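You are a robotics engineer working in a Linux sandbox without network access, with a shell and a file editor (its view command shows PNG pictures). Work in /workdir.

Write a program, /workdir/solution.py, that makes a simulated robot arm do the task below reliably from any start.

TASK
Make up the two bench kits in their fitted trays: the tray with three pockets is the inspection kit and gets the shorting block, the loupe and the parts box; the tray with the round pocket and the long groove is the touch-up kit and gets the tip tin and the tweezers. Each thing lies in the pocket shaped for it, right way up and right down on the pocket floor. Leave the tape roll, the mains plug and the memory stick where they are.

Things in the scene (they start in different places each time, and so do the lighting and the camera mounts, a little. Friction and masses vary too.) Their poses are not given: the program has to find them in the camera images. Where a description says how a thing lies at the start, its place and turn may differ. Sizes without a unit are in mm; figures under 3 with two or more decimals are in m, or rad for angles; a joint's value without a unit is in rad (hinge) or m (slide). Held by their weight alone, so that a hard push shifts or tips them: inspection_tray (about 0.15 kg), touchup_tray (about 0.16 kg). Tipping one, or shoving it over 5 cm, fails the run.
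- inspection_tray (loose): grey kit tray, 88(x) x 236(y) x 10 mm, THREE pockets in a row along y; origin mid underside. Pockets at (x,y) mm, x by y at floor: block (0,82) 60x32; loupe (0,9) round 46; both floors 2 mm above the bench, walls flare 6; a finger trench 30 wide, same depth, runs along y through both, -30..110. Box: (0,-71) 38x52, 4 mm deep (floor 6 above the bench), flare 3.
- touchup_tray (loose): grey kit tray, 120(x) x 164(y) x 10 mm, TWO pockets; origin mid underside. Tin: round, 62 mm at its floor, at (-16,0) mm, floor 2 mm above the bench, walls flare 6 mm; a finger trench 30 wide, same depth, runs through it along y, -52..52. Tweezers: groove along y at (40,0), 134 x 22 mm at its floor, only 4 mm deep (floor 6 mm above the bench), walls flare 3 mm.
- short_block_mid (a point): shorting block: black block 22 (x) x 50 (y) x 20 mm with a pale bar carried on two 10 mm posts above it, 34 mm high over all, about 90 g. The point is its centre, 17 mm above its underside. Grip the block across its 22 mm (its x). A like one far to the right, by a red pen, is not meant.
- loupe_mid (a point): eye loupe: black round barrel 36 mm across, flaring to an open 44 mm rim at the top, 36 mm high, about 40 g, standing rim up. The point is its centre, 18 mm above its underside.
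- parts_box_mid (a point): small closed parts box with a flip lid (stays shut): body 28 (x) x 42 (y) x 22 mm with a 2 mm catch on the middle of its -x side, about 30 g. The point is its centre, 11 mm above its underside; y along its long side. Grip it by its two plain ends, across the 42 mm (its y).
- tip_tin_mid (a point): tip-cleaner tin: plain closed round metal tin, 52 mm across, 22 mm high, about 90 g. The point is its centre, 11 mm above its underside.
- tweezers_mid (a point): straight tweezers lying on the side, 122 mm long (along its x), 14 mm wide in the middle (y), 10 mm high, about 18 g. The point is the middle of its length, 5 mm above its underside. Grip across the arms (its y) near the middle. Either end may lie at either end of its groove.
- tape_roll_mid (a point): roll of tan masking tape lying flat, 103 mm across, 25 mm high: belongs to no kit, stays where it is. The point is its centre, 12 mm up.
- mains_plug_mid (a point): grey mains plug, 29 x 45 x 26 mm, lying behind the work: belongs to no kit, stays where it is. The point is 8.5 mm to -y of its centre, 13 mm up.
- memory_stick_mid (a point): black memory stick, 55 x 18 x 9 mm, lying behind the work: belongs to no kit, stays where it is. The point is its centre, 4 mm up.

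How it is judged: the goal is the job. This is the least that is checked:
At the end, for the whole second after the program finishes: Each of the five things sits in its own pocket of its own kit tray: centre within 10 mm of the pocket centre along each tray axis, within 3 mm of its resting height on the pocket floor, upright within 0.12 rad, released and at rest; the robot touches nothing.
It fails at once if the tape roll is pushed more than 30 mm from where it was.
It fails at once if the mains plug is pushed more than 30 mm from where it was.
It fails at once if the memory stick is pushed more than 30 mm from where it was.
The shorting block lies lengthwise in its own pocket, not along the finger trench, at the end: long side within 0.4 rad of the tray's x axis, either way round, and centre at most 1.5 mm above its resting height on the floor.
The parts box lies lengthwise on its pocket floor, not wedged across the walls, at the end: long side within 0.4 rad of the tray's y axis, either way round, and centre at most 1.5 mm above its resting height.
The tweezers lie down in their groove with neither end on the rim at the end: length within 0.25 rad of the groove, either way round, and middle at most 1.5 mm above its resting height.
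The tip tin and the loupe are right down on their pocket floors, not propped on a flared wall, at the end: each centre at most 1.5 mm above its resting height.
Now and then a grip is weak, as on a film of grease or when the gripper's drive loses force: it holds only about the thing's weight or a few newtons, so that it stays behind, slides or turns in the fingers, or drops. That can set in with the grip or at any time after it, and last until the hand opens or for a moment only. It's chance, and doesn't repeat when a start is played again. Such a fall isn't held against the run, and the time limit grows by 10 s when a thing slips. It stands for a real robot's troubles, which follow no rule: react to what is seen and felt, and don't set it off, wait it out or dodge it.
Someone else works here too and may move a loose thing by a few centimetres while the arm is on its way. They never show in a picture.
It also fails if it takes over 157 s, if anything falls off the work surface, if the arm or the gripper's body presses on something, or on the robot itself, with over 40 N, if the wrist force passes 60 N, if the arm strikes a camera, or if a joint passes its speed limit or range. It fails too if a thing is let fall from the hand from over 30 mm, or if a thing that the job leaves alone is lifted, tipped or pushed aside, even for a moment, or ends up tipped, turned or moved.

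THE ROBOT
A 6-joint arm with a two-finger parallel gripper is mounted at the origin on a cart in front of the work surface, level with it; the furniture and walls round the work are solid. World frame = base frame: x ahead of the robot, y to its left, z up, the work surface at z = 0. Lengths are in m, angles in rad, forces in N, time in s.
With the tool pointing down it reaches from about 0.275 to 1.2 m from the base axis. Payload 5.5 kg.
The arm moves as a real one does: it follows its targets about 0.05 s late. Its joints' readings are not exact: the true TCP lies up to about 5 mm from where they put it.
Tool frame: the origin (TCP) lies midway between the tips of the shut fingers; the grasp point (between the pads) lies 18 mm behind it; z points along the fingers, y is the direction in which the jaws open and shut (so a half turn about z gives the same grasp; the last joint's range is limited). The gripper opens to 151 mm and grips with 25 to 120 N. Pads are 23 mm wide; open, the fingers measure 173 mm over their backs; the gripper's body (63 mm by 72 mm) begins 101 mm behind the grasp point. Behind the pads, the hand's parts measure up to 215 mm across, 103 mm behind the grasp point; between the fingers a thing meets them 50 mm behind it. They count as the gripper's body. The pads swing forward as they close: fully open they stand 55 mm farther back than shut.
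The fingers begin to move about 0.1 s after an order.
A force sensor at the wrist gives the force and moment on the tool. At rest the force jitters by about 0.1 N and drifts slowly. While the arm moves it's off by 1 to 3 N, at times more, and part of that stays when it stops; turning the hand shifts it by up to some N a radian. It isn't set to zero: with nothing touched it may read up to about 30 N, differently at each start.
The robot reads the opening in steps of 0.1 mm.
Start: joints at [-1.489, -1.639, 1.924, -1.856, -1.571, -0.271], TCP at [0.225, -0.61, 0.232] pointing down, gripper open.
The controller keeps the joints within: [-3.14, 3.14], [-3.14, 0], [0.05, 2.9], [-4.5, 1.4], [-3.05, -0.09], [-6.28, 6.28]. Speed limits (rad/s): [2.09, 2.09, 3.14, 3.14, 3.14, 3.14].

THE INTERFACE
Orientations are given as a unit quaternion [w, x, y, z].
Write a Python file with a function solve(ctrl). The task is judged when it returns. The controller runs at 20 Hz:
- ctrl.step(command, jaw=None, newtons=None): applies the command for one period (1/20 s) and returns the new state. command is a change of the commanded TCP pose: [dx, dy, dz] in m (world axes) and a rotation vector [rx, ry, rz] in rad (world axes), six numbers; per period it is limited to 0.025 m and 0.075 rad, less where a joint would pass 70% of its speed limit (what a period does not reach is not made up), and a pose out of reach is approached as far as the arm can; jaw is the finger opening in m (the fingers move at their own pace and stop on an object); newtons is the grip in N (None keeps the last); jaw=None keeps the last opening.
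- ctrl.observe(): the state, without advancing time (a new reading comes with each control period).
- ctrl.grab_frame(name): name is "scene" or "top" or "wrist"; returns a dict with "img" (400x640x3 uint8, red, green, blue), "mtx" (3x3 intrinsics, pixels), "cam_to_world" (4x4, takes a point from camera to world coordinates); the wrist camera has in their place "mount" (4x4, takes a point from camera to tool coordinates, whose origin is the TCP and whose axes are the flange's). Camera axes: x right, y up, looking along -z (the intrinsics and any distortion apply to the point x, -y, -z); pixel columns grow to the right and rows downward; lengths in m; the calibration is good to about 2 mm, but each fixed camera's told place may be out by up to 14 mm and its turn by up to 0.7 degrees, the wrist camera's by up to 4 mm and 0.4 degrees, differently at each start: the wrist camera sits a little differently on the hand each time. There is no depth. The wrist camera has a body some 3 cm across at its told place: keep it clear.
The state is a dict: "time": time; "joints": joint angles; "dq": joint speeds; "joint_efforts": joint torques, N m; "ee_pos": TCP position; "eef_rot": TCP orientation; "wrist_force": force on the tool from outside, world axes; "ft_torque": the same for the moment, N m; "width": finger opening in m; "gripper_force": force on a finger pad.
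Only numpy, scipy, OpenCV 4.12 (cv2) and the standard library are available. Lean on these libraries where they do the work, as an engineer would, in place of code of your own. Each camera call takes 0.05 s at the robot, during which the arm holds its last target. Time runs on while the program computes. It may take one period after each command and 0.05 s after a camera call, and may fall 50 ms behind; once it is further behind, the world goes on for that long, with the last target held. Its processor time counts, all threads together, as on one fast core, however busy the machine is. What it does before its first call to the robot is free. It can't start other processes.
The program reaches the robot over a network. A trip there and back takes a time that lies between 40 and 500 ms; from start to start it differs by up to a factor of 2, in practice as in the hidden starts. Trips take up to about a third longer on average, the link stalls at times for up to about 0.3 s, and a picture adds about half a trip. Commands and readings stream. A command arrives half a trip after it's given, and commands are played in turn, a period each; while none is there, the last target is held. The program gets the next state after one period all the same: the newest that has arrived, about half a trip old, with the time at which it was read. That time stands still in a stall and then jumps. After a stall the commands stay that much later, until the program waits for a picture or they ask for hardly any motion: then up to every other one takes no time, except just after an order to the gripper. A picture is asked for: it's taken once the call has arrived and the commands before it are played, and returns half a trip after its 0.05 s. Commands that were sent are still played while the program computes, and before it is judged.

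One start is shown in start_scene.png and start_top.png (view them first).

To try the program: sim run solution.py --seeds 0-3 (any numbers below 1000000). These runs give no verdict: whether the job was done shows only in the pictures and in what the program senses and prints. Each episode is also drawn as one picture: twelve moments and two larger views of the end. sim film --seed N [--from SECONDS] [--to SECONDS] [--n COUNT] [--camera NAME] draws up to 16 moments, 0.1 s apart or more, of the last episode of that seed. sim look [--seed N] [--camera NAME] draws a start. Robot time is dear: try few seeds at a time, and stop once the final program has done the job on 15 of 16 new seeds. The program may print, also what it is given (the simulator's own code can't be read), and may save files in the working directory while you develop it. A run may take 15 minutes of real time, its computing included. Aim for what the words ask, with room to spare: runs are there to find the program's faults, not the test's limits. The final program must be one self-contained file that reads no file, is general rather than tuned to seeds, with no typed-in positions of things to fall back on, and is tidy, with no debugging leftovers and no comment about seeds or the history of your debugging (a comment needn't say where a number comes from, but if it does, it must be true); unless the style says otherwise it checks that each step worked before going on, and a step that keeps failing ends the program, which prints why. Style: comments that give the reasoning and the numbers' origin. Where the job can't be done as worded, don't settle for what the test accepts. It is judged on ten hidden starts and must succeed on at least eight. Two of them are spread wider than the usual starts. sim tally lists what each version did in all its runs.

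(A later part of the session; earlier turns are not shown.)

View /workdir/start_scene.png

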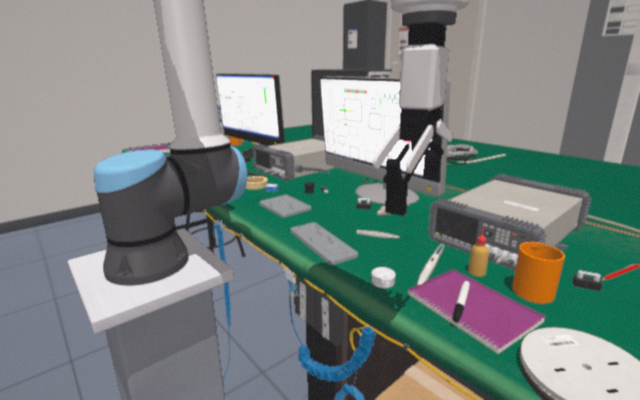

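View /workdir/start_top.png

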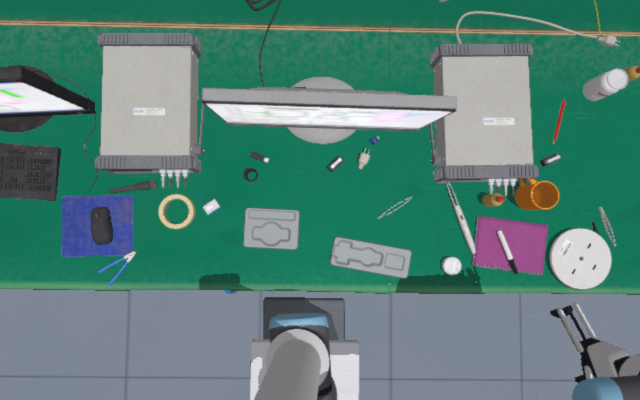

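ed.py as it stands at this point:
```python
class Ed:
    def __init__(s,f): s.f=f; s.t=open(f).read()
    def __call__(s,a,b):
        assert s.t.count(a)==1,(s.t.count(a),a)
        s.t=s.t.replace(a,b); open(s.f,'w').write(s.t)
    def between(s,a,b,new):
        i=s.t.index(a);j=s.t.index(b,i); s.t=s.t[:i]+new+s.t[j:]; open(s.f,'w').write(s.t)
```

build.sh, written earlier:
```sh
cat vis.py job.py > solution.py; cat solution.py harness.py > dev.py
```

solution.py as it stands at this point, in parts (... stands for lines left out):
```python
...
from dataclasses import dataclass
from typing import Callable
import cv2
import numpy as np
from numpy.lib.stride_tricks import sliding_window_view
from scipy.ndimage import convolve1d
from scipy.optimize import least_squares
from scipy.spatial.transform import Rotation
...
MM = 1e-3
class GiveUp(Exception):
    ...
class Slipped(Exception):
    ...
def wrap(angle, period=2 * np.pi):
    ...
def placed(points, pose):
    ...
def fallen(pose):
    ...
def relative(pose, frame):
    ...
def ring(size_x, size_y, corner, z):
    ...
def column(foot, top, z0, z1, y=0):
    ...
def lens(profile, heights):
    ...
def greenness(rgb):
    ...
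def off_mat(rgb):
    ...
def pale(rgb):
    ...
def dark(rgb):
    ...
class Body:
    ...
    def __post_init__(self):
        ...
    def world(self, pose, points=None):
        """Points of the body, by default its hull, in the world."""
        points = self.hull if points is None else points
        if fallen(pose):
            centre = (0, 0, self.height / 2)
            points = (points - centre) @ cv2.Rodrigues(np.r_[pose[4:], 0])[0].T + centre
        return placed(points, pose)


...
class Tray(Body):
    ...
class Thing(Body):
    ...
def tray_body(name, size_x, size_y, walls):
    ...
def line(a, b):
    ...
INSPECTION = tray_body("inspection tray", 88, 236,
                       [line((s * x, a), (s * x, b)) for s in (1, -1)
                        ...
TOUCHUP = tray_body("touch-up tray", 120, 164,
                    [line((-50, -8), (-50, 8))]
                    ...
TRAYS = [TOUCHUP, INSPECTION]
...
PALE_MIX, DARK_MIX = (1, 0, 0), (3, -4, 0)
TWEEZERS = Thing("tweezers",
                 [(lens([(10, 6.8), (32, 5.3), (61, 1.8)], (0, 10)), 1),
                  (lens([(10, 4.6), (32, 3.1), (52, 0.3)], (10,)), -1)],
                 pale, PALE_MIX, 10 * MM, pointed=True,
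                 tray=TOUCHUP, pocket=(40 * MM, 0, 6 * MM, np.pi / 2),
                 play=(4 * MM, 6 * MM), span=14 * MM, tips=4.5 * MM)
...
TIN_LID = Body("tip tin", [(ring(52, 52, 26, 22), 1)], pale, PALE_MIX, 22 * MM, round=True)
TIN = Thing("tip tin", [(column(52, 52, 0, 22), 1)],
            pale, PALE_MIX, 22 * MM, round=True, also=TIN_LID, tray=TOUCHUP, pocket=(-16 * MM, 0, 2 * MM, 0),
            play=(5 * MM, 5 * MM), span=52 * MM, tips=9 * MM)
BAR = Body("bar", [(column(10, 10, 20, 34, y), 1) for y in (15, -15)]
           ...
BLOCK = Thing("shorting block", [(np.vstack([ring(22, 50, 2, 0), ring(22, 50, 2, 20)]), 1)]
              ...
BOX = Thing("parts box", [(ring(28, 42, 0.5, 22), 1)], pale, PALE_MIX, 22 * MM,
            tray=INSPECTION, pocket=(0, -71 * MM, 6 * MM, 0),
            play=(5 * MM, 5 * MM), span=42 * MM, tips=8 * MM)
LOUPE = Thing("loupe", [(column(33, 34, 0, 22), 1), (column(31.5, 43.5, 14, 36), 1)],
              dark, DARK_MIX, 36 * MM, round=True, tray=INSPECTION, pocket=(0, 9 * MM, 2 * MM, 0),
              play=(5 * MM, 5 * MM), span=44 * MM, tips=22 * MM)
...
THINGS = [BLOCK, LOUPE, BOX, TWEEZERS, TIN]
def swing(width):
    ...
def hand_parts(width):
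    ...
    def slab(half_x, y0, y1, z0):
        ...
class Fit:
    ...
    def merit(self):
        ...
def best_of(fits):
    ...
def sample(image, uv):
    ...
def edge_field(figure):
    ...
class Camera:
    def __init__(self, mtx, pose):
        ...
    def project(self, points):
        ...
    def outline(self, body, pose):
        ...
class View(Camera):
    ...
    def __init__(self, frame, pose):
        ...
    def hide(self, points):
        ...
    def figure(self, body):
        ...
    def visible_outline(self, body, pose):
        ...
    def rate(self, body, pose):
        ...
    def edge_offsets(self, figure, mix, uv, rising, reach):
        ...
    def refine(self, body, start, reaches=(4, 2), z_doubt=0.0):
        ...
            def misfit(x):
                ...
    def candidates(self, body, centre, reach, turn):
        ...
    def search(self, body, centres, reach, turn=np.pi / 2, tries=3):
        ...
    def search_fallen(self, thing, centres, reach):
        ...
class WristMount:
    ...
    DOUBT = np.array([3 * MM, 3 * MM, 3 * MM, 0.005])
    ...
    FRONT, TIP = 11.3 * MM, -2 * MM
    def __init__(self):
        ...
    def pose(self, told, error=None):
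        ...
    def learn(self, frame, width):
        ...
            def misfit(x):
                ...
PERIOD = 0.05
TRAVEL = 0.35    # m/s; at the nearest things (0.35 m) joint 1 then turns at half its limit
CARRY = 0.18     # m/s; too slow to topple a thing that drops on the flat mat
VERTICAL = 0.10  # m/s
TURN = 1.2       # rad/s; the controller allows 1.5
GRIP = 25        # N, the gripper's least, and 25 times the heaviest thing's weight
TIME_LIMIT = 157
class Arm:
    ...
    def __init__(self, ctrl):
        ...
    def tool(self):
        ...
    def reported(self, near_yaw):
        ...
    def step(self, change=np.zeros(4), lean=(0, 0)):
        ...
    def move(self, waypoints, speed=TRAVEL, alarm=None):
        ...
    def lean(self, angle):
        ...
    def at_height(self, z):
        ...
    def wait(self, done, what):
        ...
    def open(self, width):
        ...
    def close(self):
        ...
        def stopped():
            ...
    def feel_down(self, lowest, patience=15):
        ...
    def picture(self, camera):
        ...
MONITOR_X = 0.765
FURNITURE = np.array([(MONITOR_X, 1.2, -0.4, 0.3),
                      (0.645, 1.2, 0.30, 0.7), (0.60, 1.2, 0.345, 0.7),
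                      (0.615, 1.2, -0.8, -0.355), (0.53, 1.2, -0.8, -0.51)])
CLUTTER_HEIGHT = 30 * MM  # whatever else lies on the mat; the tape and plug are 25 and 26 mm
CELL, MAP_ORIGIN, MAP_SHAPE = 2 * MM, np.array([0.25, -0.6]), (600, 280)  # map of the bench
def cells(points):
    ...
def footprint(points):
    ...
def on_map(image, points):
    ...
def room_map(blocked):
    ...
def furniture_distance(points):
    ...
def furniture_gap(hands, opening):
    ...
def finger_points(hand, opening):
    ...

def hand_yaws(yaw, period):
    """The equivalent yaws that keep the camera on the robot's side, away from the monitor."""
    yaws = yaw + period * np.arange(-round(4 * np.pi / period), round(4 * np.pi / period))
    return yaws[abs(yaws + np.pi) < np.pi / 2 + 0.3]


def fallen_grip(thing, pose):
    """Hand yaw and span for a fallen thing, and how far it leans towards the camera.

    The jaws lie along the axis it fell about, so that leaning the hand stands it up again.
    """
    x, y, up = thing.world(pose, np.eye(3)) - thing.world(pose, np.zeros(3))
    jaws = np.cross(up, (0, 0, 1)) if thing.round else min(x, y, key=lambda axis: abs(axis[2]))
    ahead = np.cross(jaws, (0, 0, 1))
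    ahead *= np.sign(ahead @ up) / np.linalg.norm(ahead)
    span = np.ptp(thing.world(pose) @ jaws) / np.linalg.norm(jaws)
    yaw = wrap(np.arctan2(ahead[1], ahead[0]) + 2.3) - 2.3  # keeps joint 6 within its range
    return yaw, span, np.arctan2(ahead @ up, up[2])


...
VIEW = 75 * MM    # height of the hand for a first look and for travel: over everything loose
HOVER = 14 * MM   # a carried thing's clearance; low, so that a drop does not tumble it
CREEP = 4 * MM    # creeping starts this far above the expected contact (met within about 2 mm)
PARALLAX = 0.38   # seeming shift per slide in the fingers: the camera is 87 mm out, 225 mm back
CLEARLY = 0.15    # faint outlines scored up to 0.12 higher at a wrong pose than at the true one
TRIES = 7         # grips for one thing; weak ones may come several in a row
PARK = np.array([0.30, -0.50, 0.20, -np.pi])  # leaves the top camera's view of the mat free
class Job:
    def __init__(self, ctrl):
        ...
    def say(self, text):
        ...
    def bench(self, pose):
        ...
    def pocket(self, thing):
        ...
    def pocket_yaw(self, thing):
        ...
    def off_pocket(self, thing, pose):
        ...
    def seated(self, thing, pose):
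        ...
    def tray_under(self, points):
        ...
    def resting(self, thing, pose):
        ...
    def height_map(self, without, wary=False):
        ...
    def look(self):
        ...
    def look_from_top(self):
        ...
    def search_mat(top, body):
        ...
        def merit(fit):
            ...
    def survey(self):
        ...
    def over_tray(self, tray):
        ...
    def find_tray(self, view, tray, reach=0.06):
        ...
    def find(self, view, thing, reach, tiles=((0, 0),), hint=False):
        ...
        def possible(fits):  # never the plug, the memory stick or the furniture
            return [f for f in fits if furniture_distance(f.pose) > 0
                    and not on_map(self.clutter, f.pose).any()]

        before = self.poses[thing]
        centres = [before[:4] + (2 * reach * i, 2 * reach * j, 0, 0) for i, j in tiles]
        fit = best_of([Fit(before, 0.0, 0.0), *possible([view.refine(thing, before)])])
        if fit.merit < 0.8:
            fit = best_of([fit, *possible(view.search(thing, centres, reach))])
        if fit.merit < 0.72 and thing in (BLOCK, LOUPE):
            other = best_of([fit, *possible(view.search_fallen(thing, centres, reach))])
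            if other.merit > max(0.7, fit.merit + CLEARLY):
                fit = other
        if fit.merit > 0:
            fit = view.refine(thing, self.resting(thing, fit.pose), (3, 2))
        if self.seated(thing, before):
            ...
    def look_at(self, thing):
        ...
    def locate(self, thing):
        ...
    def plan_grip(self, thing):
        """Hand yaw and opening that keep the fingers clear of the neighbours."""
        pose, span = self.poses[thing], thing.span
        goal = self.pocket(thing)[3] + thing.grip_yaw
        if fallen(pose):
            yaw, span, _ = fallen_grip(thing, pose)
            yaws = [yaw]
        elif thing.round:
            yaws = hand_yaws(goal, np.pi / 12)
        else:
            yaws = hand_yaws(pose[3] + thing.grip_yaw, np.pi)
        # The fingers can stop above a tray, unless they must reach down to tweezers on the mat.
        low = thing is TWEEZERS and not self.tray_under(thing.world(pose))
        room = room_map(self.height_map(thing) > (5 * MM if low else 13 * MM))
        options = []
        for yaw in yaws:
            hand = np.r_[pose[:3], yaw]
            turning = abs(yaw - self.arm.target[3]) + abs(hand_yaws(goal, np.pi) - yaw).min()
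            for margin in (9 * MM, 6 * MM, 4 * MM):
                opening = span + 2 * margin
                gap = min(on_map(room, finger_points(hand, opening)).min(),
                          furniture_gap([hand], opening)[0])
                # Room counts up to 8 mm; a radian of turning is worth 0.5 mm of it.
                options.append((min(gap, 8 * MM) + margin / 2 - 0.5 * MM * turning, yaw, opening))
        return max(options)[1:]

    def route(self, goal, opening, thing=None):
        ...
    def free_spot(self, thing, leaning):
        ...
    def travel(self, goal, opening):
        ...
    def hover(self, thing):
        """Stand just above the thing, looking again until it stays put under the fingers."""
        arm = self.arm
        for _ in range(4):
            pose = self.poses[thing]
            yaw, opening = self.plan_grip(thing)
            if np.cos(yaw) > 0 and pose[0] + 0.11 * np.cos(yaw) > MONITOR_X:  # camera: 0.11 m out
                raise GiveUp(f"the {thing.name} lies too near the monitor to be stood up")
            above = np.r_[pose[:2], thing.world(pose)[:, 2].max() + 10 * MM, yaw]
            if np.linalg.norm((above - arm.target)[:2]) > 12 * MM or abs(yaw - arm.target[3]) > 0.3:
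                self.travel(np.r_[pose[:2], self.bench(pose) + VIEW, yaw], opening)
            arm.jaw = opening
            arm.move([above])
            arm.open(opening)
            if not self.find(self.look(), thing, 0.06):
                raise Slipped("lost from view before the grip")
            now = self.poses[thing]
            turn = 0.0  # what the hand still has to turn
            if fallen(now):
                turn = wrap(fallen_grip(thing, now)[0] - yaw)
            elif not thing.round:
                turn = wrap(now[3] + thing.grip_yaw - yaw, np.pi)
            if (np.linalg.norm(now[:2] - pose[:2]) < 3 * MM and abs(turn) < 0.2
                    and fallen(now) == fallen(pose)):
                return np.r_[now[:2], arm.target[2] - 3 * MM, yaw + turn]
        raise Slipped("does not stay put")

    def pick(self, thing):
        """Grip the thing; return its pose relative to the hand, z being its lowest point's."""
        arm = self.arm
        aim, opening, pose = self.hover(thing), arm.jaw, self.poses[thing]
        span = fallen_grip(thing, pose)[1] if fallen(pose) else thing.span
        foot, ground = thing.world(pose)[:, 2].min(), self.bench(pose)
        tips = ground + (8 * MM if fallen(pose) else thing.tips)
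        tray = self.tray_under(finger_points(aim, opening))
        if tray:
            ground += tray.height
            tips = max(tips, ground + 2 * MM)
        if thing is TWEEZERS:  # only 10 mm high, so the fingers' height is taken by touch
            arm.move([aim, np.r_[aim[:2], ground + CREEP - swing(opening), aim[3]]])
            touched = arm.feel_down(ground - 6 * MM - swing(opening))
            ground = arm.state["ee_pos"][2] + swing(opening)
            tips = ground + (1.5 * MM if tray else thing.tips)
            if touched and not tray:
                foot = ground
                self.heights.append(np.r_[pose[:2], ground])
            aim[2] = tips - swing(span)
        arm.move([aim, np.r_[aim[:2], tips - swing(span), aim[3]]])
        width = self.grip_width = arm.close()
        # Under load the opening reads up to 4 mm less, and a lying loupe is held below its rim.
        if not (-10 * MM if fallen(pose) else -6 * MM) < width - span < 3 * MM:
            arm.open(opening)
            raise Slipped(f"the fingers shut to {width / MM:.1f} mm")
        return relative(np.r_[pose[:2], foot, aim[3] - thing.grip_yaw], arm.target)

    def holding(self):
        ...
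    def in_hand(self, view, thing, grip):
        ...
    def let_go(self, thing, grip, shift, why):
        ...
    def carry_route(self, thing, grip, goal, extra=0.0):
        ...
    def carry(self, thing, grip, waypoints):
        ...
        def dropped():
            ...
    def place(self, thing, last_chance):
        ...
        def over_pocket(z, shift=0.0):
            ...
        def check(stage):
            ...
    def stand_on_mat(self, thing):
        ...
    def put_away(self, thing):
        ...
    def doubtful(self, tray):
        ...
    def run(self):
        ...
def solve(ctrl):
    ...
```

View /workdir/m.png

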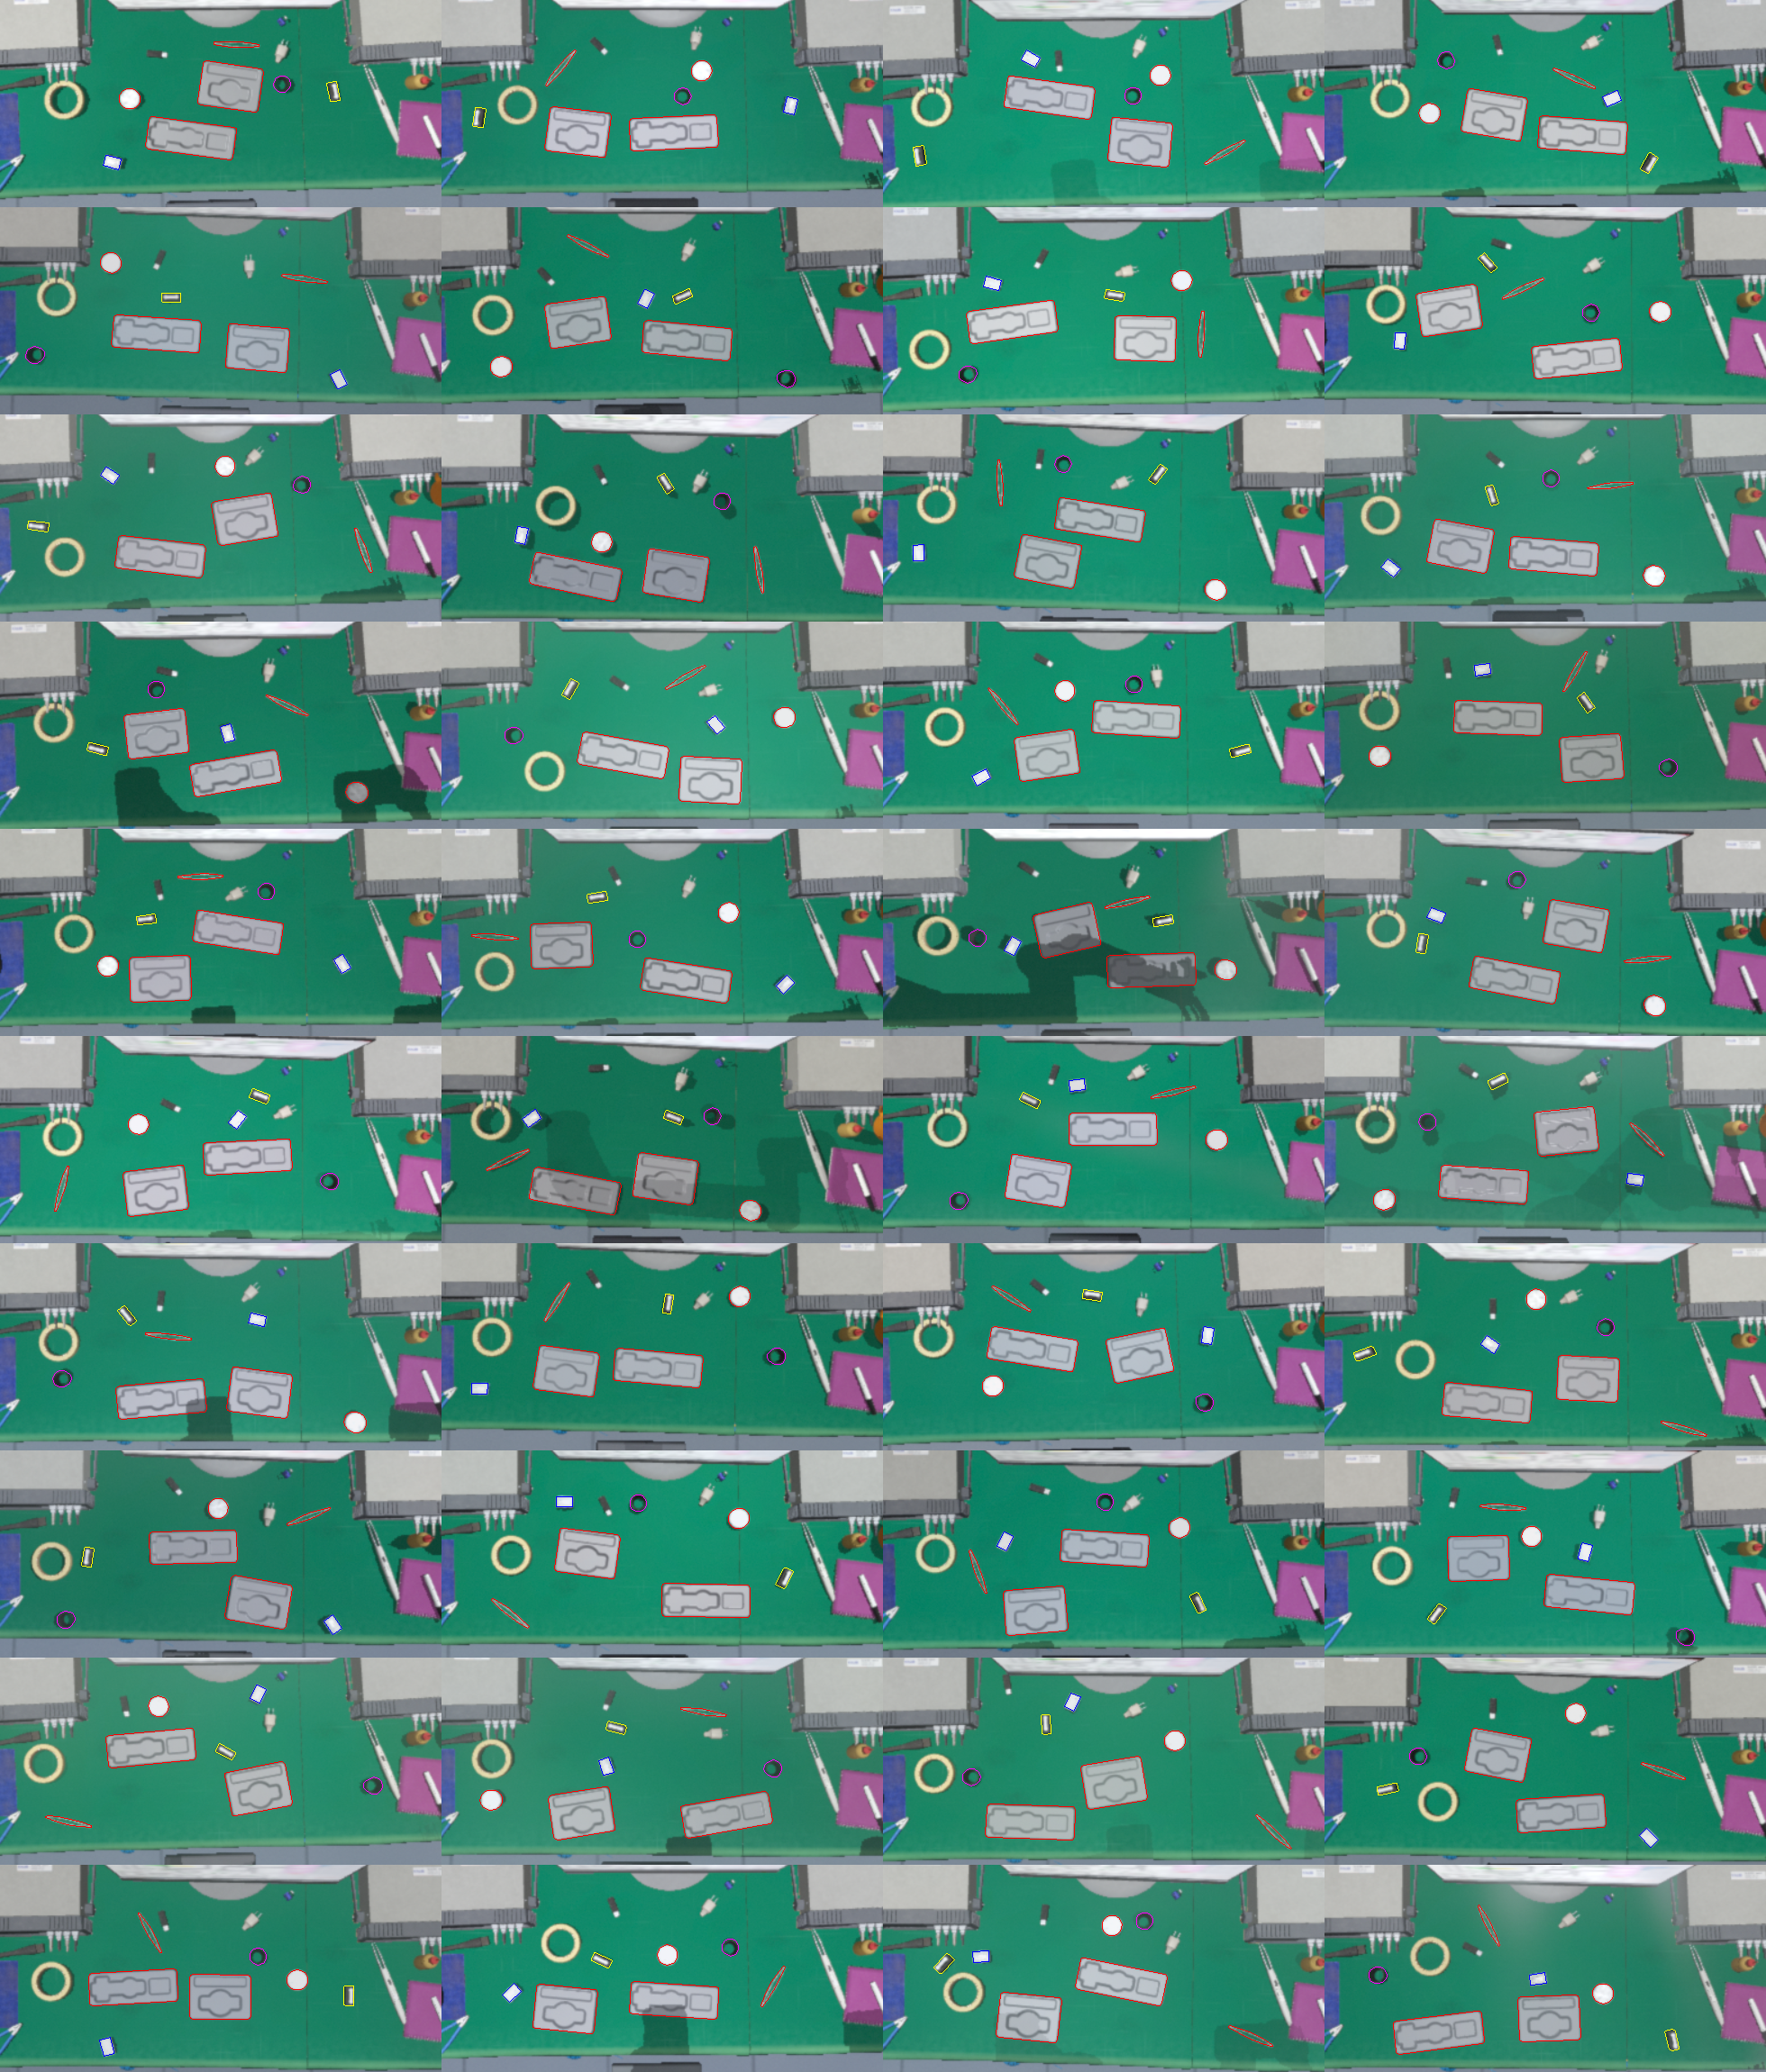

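```bash
cd /workdir; python3 - <<'E'
from ed import Ed
r=Ed('job.py')
r('''def fallen_grip(thing, pose):
    """Hand yaw and span for a fallen thing,''','''ROCK = 0.35  # rad of tilt from which a thing rocks back upright; its balance point is near 0.6


def toppled(pose):
    return np.linalg.norm(pose[4:]) > ROCK


def toppled_grip(thing, pose):
    """Hand yaw and span for a toppled thing,''')
r.t=r.t.replace("fallen_grip","toppled_grip")
r("""        if fallen(pose):
            yaw, span, _""","""        if toppled(pose):
            yaw, span, _""")
r("            if fallen(now):\n","            if toppled(now):\n")
r("abs(turn) < 0.2\n                    and fallen(now) == fallen(pose)","abs(turn) < 0.3\n                    and toppled(now) == toppled(pose)")
r("[1] if fallen(pose) else thing.span","[1] if toppled(pose) else thing.span")
r("(8 * MM if fallen(pose) else","(8 * MM if toppled(pose) else")
r("(-10 * MM if fallen(pose) else","(-10 * MM if toppled(pose) else")
r("""        if fallen(pose):
            # The last 0.35 rad it rocks down by itself; beyond 1.15 the links would meet the mat.
            lean = np.clip(toppled_grip(thing, pose)[2] - 0.35, 0, 1.15)""","""        if toppled(pose):  # beyond 1.15 rad the finger links would meet the mat
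            lean = np.clip(toppled_grip(thing, pose)[2] - ROCK, 0, 1.15)""")
r("""            if other.merit > max(0.7, fit.merit + CLEARLY):
                fit = other
""","""            if other.merit > max(0.7, fit.merit + CLEARLY):
                fit = other
                if np.linalg.norm(fit.pose[4:]) < 0.1:  # within the noise of upright
                    fit.pose = fit.pose[:4]
""")
E
cat >> drop.py <<'E'
_D['done']|={BOX,TWEEZERS,TIN}
E
sh build.sh; time sim run devdrop.py --seeds 6-9
```

```text
seed 6: ran (74.08 s, 1.02 s of it while the program computed)
  peaks (forces smoothed over 0.04 s; joint_speed as a share of its limit): {'wrist_N': 13.25, 'joint_speed': 0.6}
  printed:
    /workdir/rec/1799230226_47f649ef
    heights [-3.9156 -3.5612] shift [1.3016 6.5755] mount [-1.2668 -0.6055  0.6059 -2.9309]
       forced drop shorting block [ 0.5675  0.1452  0.0334 -4.2461]
      11.9 s  shorting block: dropped on the way
      20.4 s  shorting block: floor felt +0.8 mm from its expected height
      22.4 s  shorting block: in its pocket, +0.3, -0.4 mm and +0.00 rad off centre
       forced drop loupe [ 0.419   0.1942  0.0652 -3.0194]
      30.2 s  loupe: dropped on the way
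      31.5 s  loupe: lies badly, standing it on the mat first
      49.7 s  loupe: floor felt +0.6 mm from its expected height
      51.5 s  loupe: in its pocket, -0.2, -0.2 mm and +0.00 rad off centre
      55.0 s  parts box: lost from view before the grip
      57.6 s  parts box: lost from view before the grip
      60.2 s  parts box: lost from view before the grip
      62.8 s  parts box: lost from view before the grip
      65.4 s  parts box: lost from view before the grip
      68.9 s  parts box: lost from view before the grip
      71.4 s  parts box: lost from view before the grip
      72.7 s  stopped: the parts box is not in its pocket after 7 tries
seed 7: ran (125.89 s, 3.51 s of it while the program computed)
  peaks (forces smoothed over 0.04 s; joint_speed as a share of its limit): {'wrist_N': 9.83, 'joint_speed': 0.6}
  printed:
    /workdir/rec/1799230225_d5cad59d
    heights [-3.4872 -4.1784] shift [-3.1539  1.9172] mount [-0.9412  1.4283 -1.3411 -2.9604]
       forced drop shorting block [ 0.5418 -0.0892  0.0334 -4.0671]
      13.5 s  shorting block: dropped on the way
      15.4 s  shorting block: lies badly, standing it on the mat first
      44.0 s  shorting block: floor felt +0.9 mm from its expected height
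      46.0 s  shorting block: in its pocket, -0.0, -0.3 mm and +0.00 rad off centre
       forced drop loupe [ 0.4295 -0.1777  0.0393 -3.2168]
      54.8 s  loupe: dropped on the way
      56.2 s  loupe: lies badly, standing it on the mat first
      83.8 s  loupe: floor not felt
      85.9 s  loupe: in its pocket, +0.2, -0.3 mm and +0.00 rad off centre
      89.0 s  parts box: lost from view before the grip
      91.8 s  parts box: lost from view before the grip
      93.2 s  parts box: not where expected, looking from higher up
      98.0 s  parts box: lost from view before the grip
      99.4 s  parts box: not where expected, looking from higher up
     104.4 s  parts box: lost from view before the grip
     105.8 s  parts box: not where expected, looking from higher up
     110.8 s  parts box: lost from view before the grip
     112.1 s  parts box: not where expected, looking from higher up
     117.0 s  parts box: lost from view before the grip
     119.8 s  parts box: lost from view before the grip
     121.2 s  parts box: not where expected, looking from higher up
     124.5 s  stopped: the parts box is not in its pocket after 7 tries
seed 8: ran (132.58 s, 2.42 s of it while the program computed)
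  peaks (forces smoothed over 0.04 s; joint_speed as a share of its limit): {'wrist_N': 23.8, 'joint_speed': 0.59}; upsets: ['short_block was moved 16 mm at 3.2 s']
  printed:
    /workdir/rec/1799230225_1fa4c880
    heights [-3.8949 -4.3498] shift [0.2138 6.9993] mount [-0.5076  1.3154 -1.0059  4.4882]
       forced drop shorting block [ 0.5137  0.2499  0.0327 -2.8673]
      14.7 s  shorting block: slipped on the way
      16.1 s  shorting block: lies badly, standing it on the mat first
      37.6 s  shorting block: floor felt -0.1 mm from its expected height
      39.6 s  shorting block: in its pocket, -0.0, -0.4 mm and +0.00 rad off centre
       forced drop loupe [ 0.4213  0.245   0.0385 -3.0133]
      46.2 s  loupe: dropped on the way
      47.9 s  loupe: lies badly, standing it on the mat first
      73.5 s  loupe: floor felt +0.1 mm from its expected height
      75.5 s  loupe: in its pocket, -0.3, -0.3 mm and +0.00 rad off centre
      85.6 s  parts box: the grip feels weak, so it is put back
      89.3 s  parts box: lost from view before the grip
      99.8 s  parts box: floor felt +0.9 mm from its expected height
     101.8 s  parts box: in its pocket, +0.0, +0.0 mm and +0.00 rad off centre
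     112.8 s  tweezers: floor felt +0.9 mm from its expected height
     115.2 s  tweezers: in its pocket, -0.5, -0.8 mm and +0.01 rad off centre
     126.3 s  tip tin: floor felt +1.7 mm from its expected height
     128.4 s  tip tin: in its pocket, +0.3, -0.0 mm and +0.00 rad off centre
     131.2 s  both kits are made up
seed 9: ran (88.78 s, 0.97 s of it while the program computed)
  peaks (forces smoothed over 0.04 s; joint_speed as a share of its limit): {'wrist_N': 11.39, 'joint_speed': 0.61}; upsets: ['short_block was moved 22 mm at 3.8 s']
  printed:
    /workdir/rec/1799230232_a0ae61cc
    heights [-3.044  -4.3911] shift [-14.7626  -5.9801] mount [-1.8102 -1.3177 -1.3852  0.1372]
       forced drop shorting block [ 0.4433  0.0052  0.0336 -2.9125]
      12.5 s  shorting block: dropped on the way
      13.9 s  shorting block: lies badly, standing it on the mat first
      27.3 s  shorting block: floor felt -0.1 mm from its expected height
      29.2 s  shorting block: in its pocket, +0.1, -0.2 mm and +0.00 rad off centre
       forced drop loupe [ 0.5272 -0.1218  0.0396 -3.0213]
      35.0 s  loupe: dropped on the way
      42.6 s  loupe: floor felt +1.0 mm from its expected height
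      44.4 s  loupe: in its pocket, -0.5, -0.4 mm and +0.00 rad off centre
      54.4 s  parts box: slipped on lifting
      65.7 s  parts box: floor felt +3.4 mm from its expected height
      67.6 s  parts box: lies badly, standing it on the mat first
      78.4 s  parts box: lost from view before the grip
      80.9 s  parts box: lost from view before the grip
      83.5 s  parts box: lost from view before the grip
      86.1 s  parts box: lost from view before the grip
      87.4 s  stopped: the parts box is not in its pocket after 7 tries
seed 6 drawn, picture: /workdir/pics/film_20_6.png
seed 7 drawn, picture: /workdir/pics/film_20_7.png
seed 8 drawn, picture: /workdir/pics/film_20_8.png
seed 9 drawn, picture: /workdir/pics/film_20_9.png
4 run

real	9m22.914s
user	0m0.061s
sys	0m0.018s
```

```bash
cd /workdir; A=rec/1799230226_47f649ef; grep -A26 'SAY loupe: in its' $A/log.txt | cut -c1-130; echo; grep -A14 'SAY loupe: in its' rec/1799230225_d5cad59d/log.txt| cut -c1-130;  echo; grep -A60 'SAY parts box: slipped' rec/1799230232_a0ae61cc/log.txt| cut -c1-130 | grep -v insp
```

```text
  51.5 #25 SAY loupe: in its pocket, -0.2, -0.2 mm and +0.00 rad off centre
  53.7 #26 pic [ 0.3608 -0.3543  0.0711 -4.224 ] w=60.0 gf=0.0
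  53.7 #26    fit parts box [ 0.3622 -0.3591 -0.0259 -1.0914] sc 0.69 seen 1.00 moved [ 1.4 -4.8  0.  -9. ]
  53.7 #26    fit parts box [ 0.3624 -0.3592 -0.0259 -1.0516] sc 0.73 seen 1.00 moved [ 0.2 -0.7  0.  30.8]
  53.7 #26    fit parts box [ 0.3813 -0.3483 -0.0259 -1.0396] sc 0.41 seen 0.91 moved [-0.6  0.3  0.  42.8]
  53.7 #26    fit parts box [ 0.3702 -0.3792 -0.0259 -1.246 ] sc 0.33 seen 1.00 moved [ -1.8  -1.    0.  -20.8]
  53.7 #26    fit parts box [ 0.3624 -0.3592 -0.0259 -1.0442] sc 0.73 seen 1.00 moved [0.  0.  0.  7.4]
  55.0 #27 pic [ 0.3624 -0.3592  0.0061 -4.1858] w=60.0 gf=0.0
  55.0 #27    fit parts box [ 0.3631 -0.3599 -0.0259 -1.0421] sc 0.36 seen 1.00 moved [ 0.7 -0.7  0.   2.1]
  55.0 #27    fit parts box [ 0.3655 -0.3587 -0.0259 -1.0344] sc 0.64 seen 1.00 moved [-1.3  0.5  0.   9.8]
  55.0 #27    fit parts box [ 0.3635 -0.3537 -0.0259 -1.1723] sc 0.50 seen 1.00 moved [ -0.    0.   -0.  -15.9]
  55.0 #27    fit parts box [ 0.3611 -0.3614 -0.0259 -1.0487] sc 0.60 seen 1.00 moved [ 0.9  1.1  0.  -4.5]
  55.0 #27    fit parts box [ 0.3655 -0.3587 -0.0259 -1.0309] sc 0.64 seen 1.00 moved [-0.   0.   0.   3.4]
  55.0 #27 SAY parts box: lost from view before the grip
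  56.3 #28 pic [ 0.3624 -0.3592  0.0711 -4.1858] w=60.0 gf=0.0
  56.3 #28    fit parts box [ 0.3625 -0.3591 -0.0259 -1.0595] sc 0.73 seen 1.00 moved [  0.    0.1   0.  -15.3]
  56.3 #28    fit parts box [ 0.3625 -0.3591 -0.0259 -1.0595] sc 0.73 seen 1.00 moved [  0.    0.1   0.  -15.3]
  56.3 #28    fit parts box [ 0.3804 -0.3484 -0.0259 -1.0411] sc 0.39 seen 0.95 moved [1.1 0.9 0.  3.1]
  56.3 #28    fit parts box [ 0.3626 -0.3421 -0.0259 -2.6145] sc 0.33 seen 1.00 moved [-4.  -1.2 -0.   0.5]
  56.3 #28    fit parts box [ 0.3625 -0.3591 -0.0259 -1.0606] sc 0.73 seen 1.00 moved [-0.  -0.   0.  -1.2]
  57.6 #29 pic [ 0.3625 -0.3591  0.0061 -4.2022] w=60.0 gf=0.0
  57.6 #29    fit parts box [ 0.3631 -0.3598 -0.0259 -1.0465] sc 0.38 seen 1.00 moved [ 0.6 -0.7  0.  14.2]
  57.6 #29    fit parts box [ 0.3653 -0.3585 -0.0259 -1.0351] sc 0.64 seen 1.00 moved [-1.5  0.5  0.  25.6]
  57.6 #29    fit parts box [ 0.3638 -0.354  -0.0259 -1.207 ] sc 0.48 seen 1.00 moved [  0.3  -0.4  -0.  -34.2]
  57.6 #29    fit parts box [ 0.3609 -0.3613 -0.0259 -1.0428] sc 0.60 seen 1.00 moved [ 0.7  1.1  0.  17.8]
  57.6 #29    fit parts box [ 0.3653 -0.3585 -0.0259 -1.0278] sc 0.64 seen 1.00 moved [-0.   0.1  0.   7.3]
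  57.6 #29 SAY parts box: lost from view before the grip

  85.9 #27 SAY loupe: in its pocket, +0.2, -0.3 mm and +0.00 rad off centre
  87.6 #28 pic [ 0.5606 -0.0083  0.0712 -2.0513] w=60.0 gf=0.0
  87.6 #28    fit parts box [ 0.5616 -0.0061 -0.0258  1.1083] sc 0.54 seen 1.00 moved [ 1.1  2.2  0.  18. ]
  87.6 #28    fit parts box [ 0.565  -0.0008 -0.0258  1.1031] sc 0.77 seen 1.00 moved [ 0.2  0.4  0.  12.8]
  87.6 #28    fit parts box [ 0.5637  0.0168 -0.0258 -0.4182] sc 0.38 seen 1.00 moved [  1.7   1.    0.  -80.4]
  87.6 #28    fit parts box [ 0.5045 -0.0241 -0.0258 -0.033 ] sc 0.25 seen 1.00 moved [ 0.7 -0.2 -0.  19.1]
  87.6 #28    fit parts box [ 0.565  -0.0008 -0.0258  1.1036] sc 0.77 seen 1.00 moved [-0.   0.   0.   0.5]
  89.0 #29 pic [ 0.565  -0.0008  0.0062 -2.038 ] w=60.0 gf=0.0
  89.0 #29    fit parts box [ 0.5646  0.0001 -0.0258  1.0931] sc 0.42 seen 1.00 moved [ -0.4   0.9   0.  -10.5]
  89.0 #29    fit parts box [ 0.5645  0.0001 -0.0258  1.0932] sc 0.42 seen 1.00 moved [ -0.4  -0.2   0.  -10.4]
  89.0 #29    fit parts box [ 0.5642  0.018  -0.0258 -0.4779] sc 0.35 seen 0.97 moved [ -0.7  -0.    0.  -10.7]
  89.0 #29    fit parts box [ 0.5803  0.0095 -0.0258  2.6629] sc 0.29 seen 1.00 moved [ -0.2   0.3   0.  100.7]
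  89.0 #29    fit parts box [ 0.5646  0.0001 -0.0258  1.0927] sc 0.42 seen 1.00 moved [ 0.  -0.   0.  -0.4]
  89.0 #29 SAY parts box: lost from view before the grip
  90.5 #30 pic [ 0.565  -0.0008  0.0712 -2.038 ] w=60.0 gf=0.0

  54.4 #28 SAY parts box: slipped on lifting
  55.9 #29 pic [ 0.4558  0.3816  0.0707 -1.5758] w=60.0 gf=0.0
  55.9 #29    fit parts box [ 0.4552  0.3842 -0.0263 -1.6776] sc 0.82 seen 1.00 moved [  -0.7    2.6    0.  -101.8]
  55.9 #29    fit parts box [ 0.4552  0.3844 -0.0262 -1.699 ] sc 0.83 seen 1.00 moved [  0.    0.2   0.  -21.4]
  57.2 #30 pic [ 0.4552  0.3844  0.0058 -1.699 ] w=60.0 gf=0.0
  57.2 #30    fit parts box [ 0.454   0.3858 -0.0262 -1.7121] sc 0.69 seen 1.00 moved [ -1.2   1.4   0.  -13.2]
  57.2 #30    fit parts box [ 0.4585  0.3852 -0.0262 -1.6978] sc 0.70 seen 1.00 moved [-1.2 -0.3  0.   1.2]
  57.2 #30    fit parts box [ 0.4648  0.3752 -0.0262 -3.1145] sc 0.40 seen 1.00 moved [ -0.4  -0.4   0.  -69.1]
  57.2 #30    fit parts box [ 0.4659  0.391  -0.0262 -3.2581] sc 0.46 seen 1.00 moved [-2.6  2.1  0.  11.6]
  57.2 #30    fit parts box [ 0.4585  0.3852 -0.0263 -1.6978] sc 0.70 seen 1.00 moved [-0. -0.  0. -0.]
  58.0 #31 pic [ 0.4585  0.3852  0.0057 -1.6978] w=54.0 gf=0.0
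  58.0 #31    fit parts box [ 0.4581  0.3853 -0.0263 -1.6945] sc 0.73 seen 1.00 moved [-0.3  0.1  0.   3.3]
  58.0 #31    fit parts box [ 0.4581  0.3853 -0.0263 -1.6945] sc 0.73 seen 1.00 moved [-1.4  0.1  0.   3.3]
  58.0 #31    fit parts box [ 0.4653  0.3908 -0.0263 -0.1086] sc 0.48 seen 1.00 moved [ 0.2  1.1  0.  18.4]
  58.0 #31    fit parts box [ 0.4703  0.3838 -0.0263 -1.6877] sc 0.56 seen 0.79 moved [-0.4 -0.3  0.  10.1]
  58.0 #31    fit parts box [ 0.4581  0.3853 -0.0262 -1.6947] sc 0.73 seen 1.00 moved [ 0.  -0.   0.  -0.2]
  58.9 #31 closed 41.3
  59.7 #32 pic [ 0.4581  0.3853  0.0248 -1.6947] w=41.3 gf=25.5
  59.7 #32    fit parts box [ 0.4581  0.3823  0.0198 -1.3244] sc 0.29 seen 0.61 moved [ -0.1  -3.   -0.  370.4]
  59.7 #32    fit parts box [ 0.4581  0.3853  0.0198 -1.6947] sc 0.39 seen 0.53 moved [0. 0. 0. 0.]
  59.7 #32 in_hand 0.0
  64.0 #33 pic [ 0.4209 -0.1714  0.026  -3.0205] w=41.3 gf=25.5
  64.0 #33    fit parts box [ 0.4197 -0.1715  0.0209 -3.0299] sc 0.43 seen 0.53 moved [-1.1 -0.1 -0.  -9.4]
  64.0 #33    fit parts box [ 0.4209 -0.1714  0.0209 -3.0205] sc 0.23 seen 0.53 moved [0. 0. 0. 0.]
  64.0 #33 in_hand 0.001154826386053262
  65.7 #33 feel True at 0.0114 lowest (np.float64(0.0050127936483286275),)
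  65.7 #33 SAY parts box: floor felt +3.4 mm from its expected height
  67.6 #34 pic [ 0.4209 -0.171   0.0719 -3.0191] w=60.0 gf=0.0
  67.6 #34    fit parts box [ 0.4163 -0.1718  0.003   0.0831] sc 0.50 seen 1.00 moved [ -4.   -0.6   0.  -40.9]
  67.6 #34    fit parts box [ 0.4163 -0.1721  0.003   0.0832] sc 0.50 seen 1.00 moved [  1.1   0.4   0.  -40.8]
  67.6 #34    fit parts box [ 0.4154 -0.1601  0.003   0.0793] sc 0.43 seen 0.97 moved [  1.5   0.9  -0.  -44.7]
  67.6 #34    fit parts box [ 0.3847 -0.1976  0.003   0.3987] sc 0.34 seen 1.00 moved [-1.   0.6 -0.  12.9]
  67.6 #34    fit parts box [ 0.4226 -0.1679 -0.0201  0.0832] sc 0.75 seen 1.00 moved [6.2 4.2 0.  0. ]
  67.6 #34    fit parts box [ 0.4203 -0.1713  0.003   0.124 ] sc 0.14 seen 1.00 moved [0. 0. 0. 0.]
  67.6 #34 SAY parts box: lies badly, standing it on the mat first
  68.9 #35 pic [ 0.4226 -0.1679  0.0119 -3.0583] w=60.0 gf=0.0
  68.9 #35    fit parts box [ 0.4244 -0.1665 -0.0201  0.0995] sc 0.77 seen 1.00 moved [ 1.9  1.4  0.  16.3]
  68.9 #35    fit parts box [ 0.4254 -0.1762 -0.0201  0.1037] sc 0.79 seen 1.00 moved [-0.5 -0.5  0.  20.4]
  68.9 #35    fit parts box [ 0.4244 -0.1664 -0.0201  0.0993] sc 0.77 seen 1.00 moved [-0.4  0.3  0.  16.1]
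  68.9 #35    fit parts box [ 0.3939 -0.2    -0.0201  0.144 ] sc 0.47 seen 1.00 moved [  1.3   0.    0.  -51.4]
  68.9 #35    fit parts box [ 0.4254 -0.1762 -0.0201  0.1041] sc 0.79 seen 1.00 moved [0.  0.  0.  0.5]
  69.6 #36 pic [ 0.4254 -0.1762  0.0119 -3.0375] w=60.0 gf=0.0
  69.6 #36    fit parts box [ 0.425  -0.1755 -0.0201  0.1107] sc 0.80 seen 1.00 moved [-0.5  0.6  0.   6.6]
  69.6 #36    fit parts box [ 0.425  -0.1755 -0.0201  0.1109] sc 0.80 seen 1.00 moved [0.  0.  0.  0.2]
  70.5 #36 closed 41.3
  72.6 #37 pic [ 0.42   -0.28    0.0079 -3.0307] w=41.3 gf=27.7
  75.1 #37 feel True at -0.0003 lowest (np.float64(-0.005129035923343199),)
  77.0 #38 pic [ 0.42   -0.28    0.0718 -3.0307] w=60.0 gf=0.0
  77.0 #38    fit parts box [ 0.415  -0.2819 -0.0252 -3.0346] sc 0.69 seen 1.00 moved [-5.  -1.9  0.  -3.9]
  77.0 #38    fit parts box [ 0.415  -0.2819 -0.0252 -3.0299] sc 0.69 seen 1.00 moved [-0.7 -0.5  0.   0.8]
  77.0 #38    fit parts box [ 0.4138 -0.2683 -0.0252 -3.0977] sc 0.54 seen 1.00 moved [-0.5  0.4  0.  75.8]
  77.0 #38    fit parts box [ 0.3702 -0.2363 -0.0252 -1.5664] sc 0.35 seen 1.00 moved [-0.2  1.2  0.  36.3]
  77.0 #38    fit parts box [ 0.415  -0.2819 -0.0252 -3.0299] sc 0.69 seen 1.00 moved [-0.  -0.1  0.   4.7]
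  78.4 #39 pic [ 0.415  -0.2819  0.0068 -3.0299] w=60.0 gf=0.0
  78.4 #39    fit parts box [ 0.418  -0.2826 -0.0252 -3.033 ] sc 0.60 seen 1.00 moved [ 2.9 -0.6  0.  -3.2]
  78.4 #39    fit parts box [ 0.4189 -0.2836 -0.0252 -3.0283] sc 0.65 seen 1.00 moved [ 0.6 -1.7  0.   1.5]
  78.4 #39    fit parts box [ 0.4258 -0.2902 -0.0252 -1.5067] sc 0.45 seen 1.00 moved [-1.4  0.6  0.  64.5]
  78.4 #39    fit parts box [ 0.3929 -0.2287 -0.0252 -3.2362] sc 0.33 seen 0.80 moved [ 0.1  1.1  0.  18.1]
  78.4 #39    fit parts box [ 0.4189 -0.2837 -0.0252 -3.0329] sc 0.65 seen 1.00 moved [-0.  -0.1  0.  -4.6]
```

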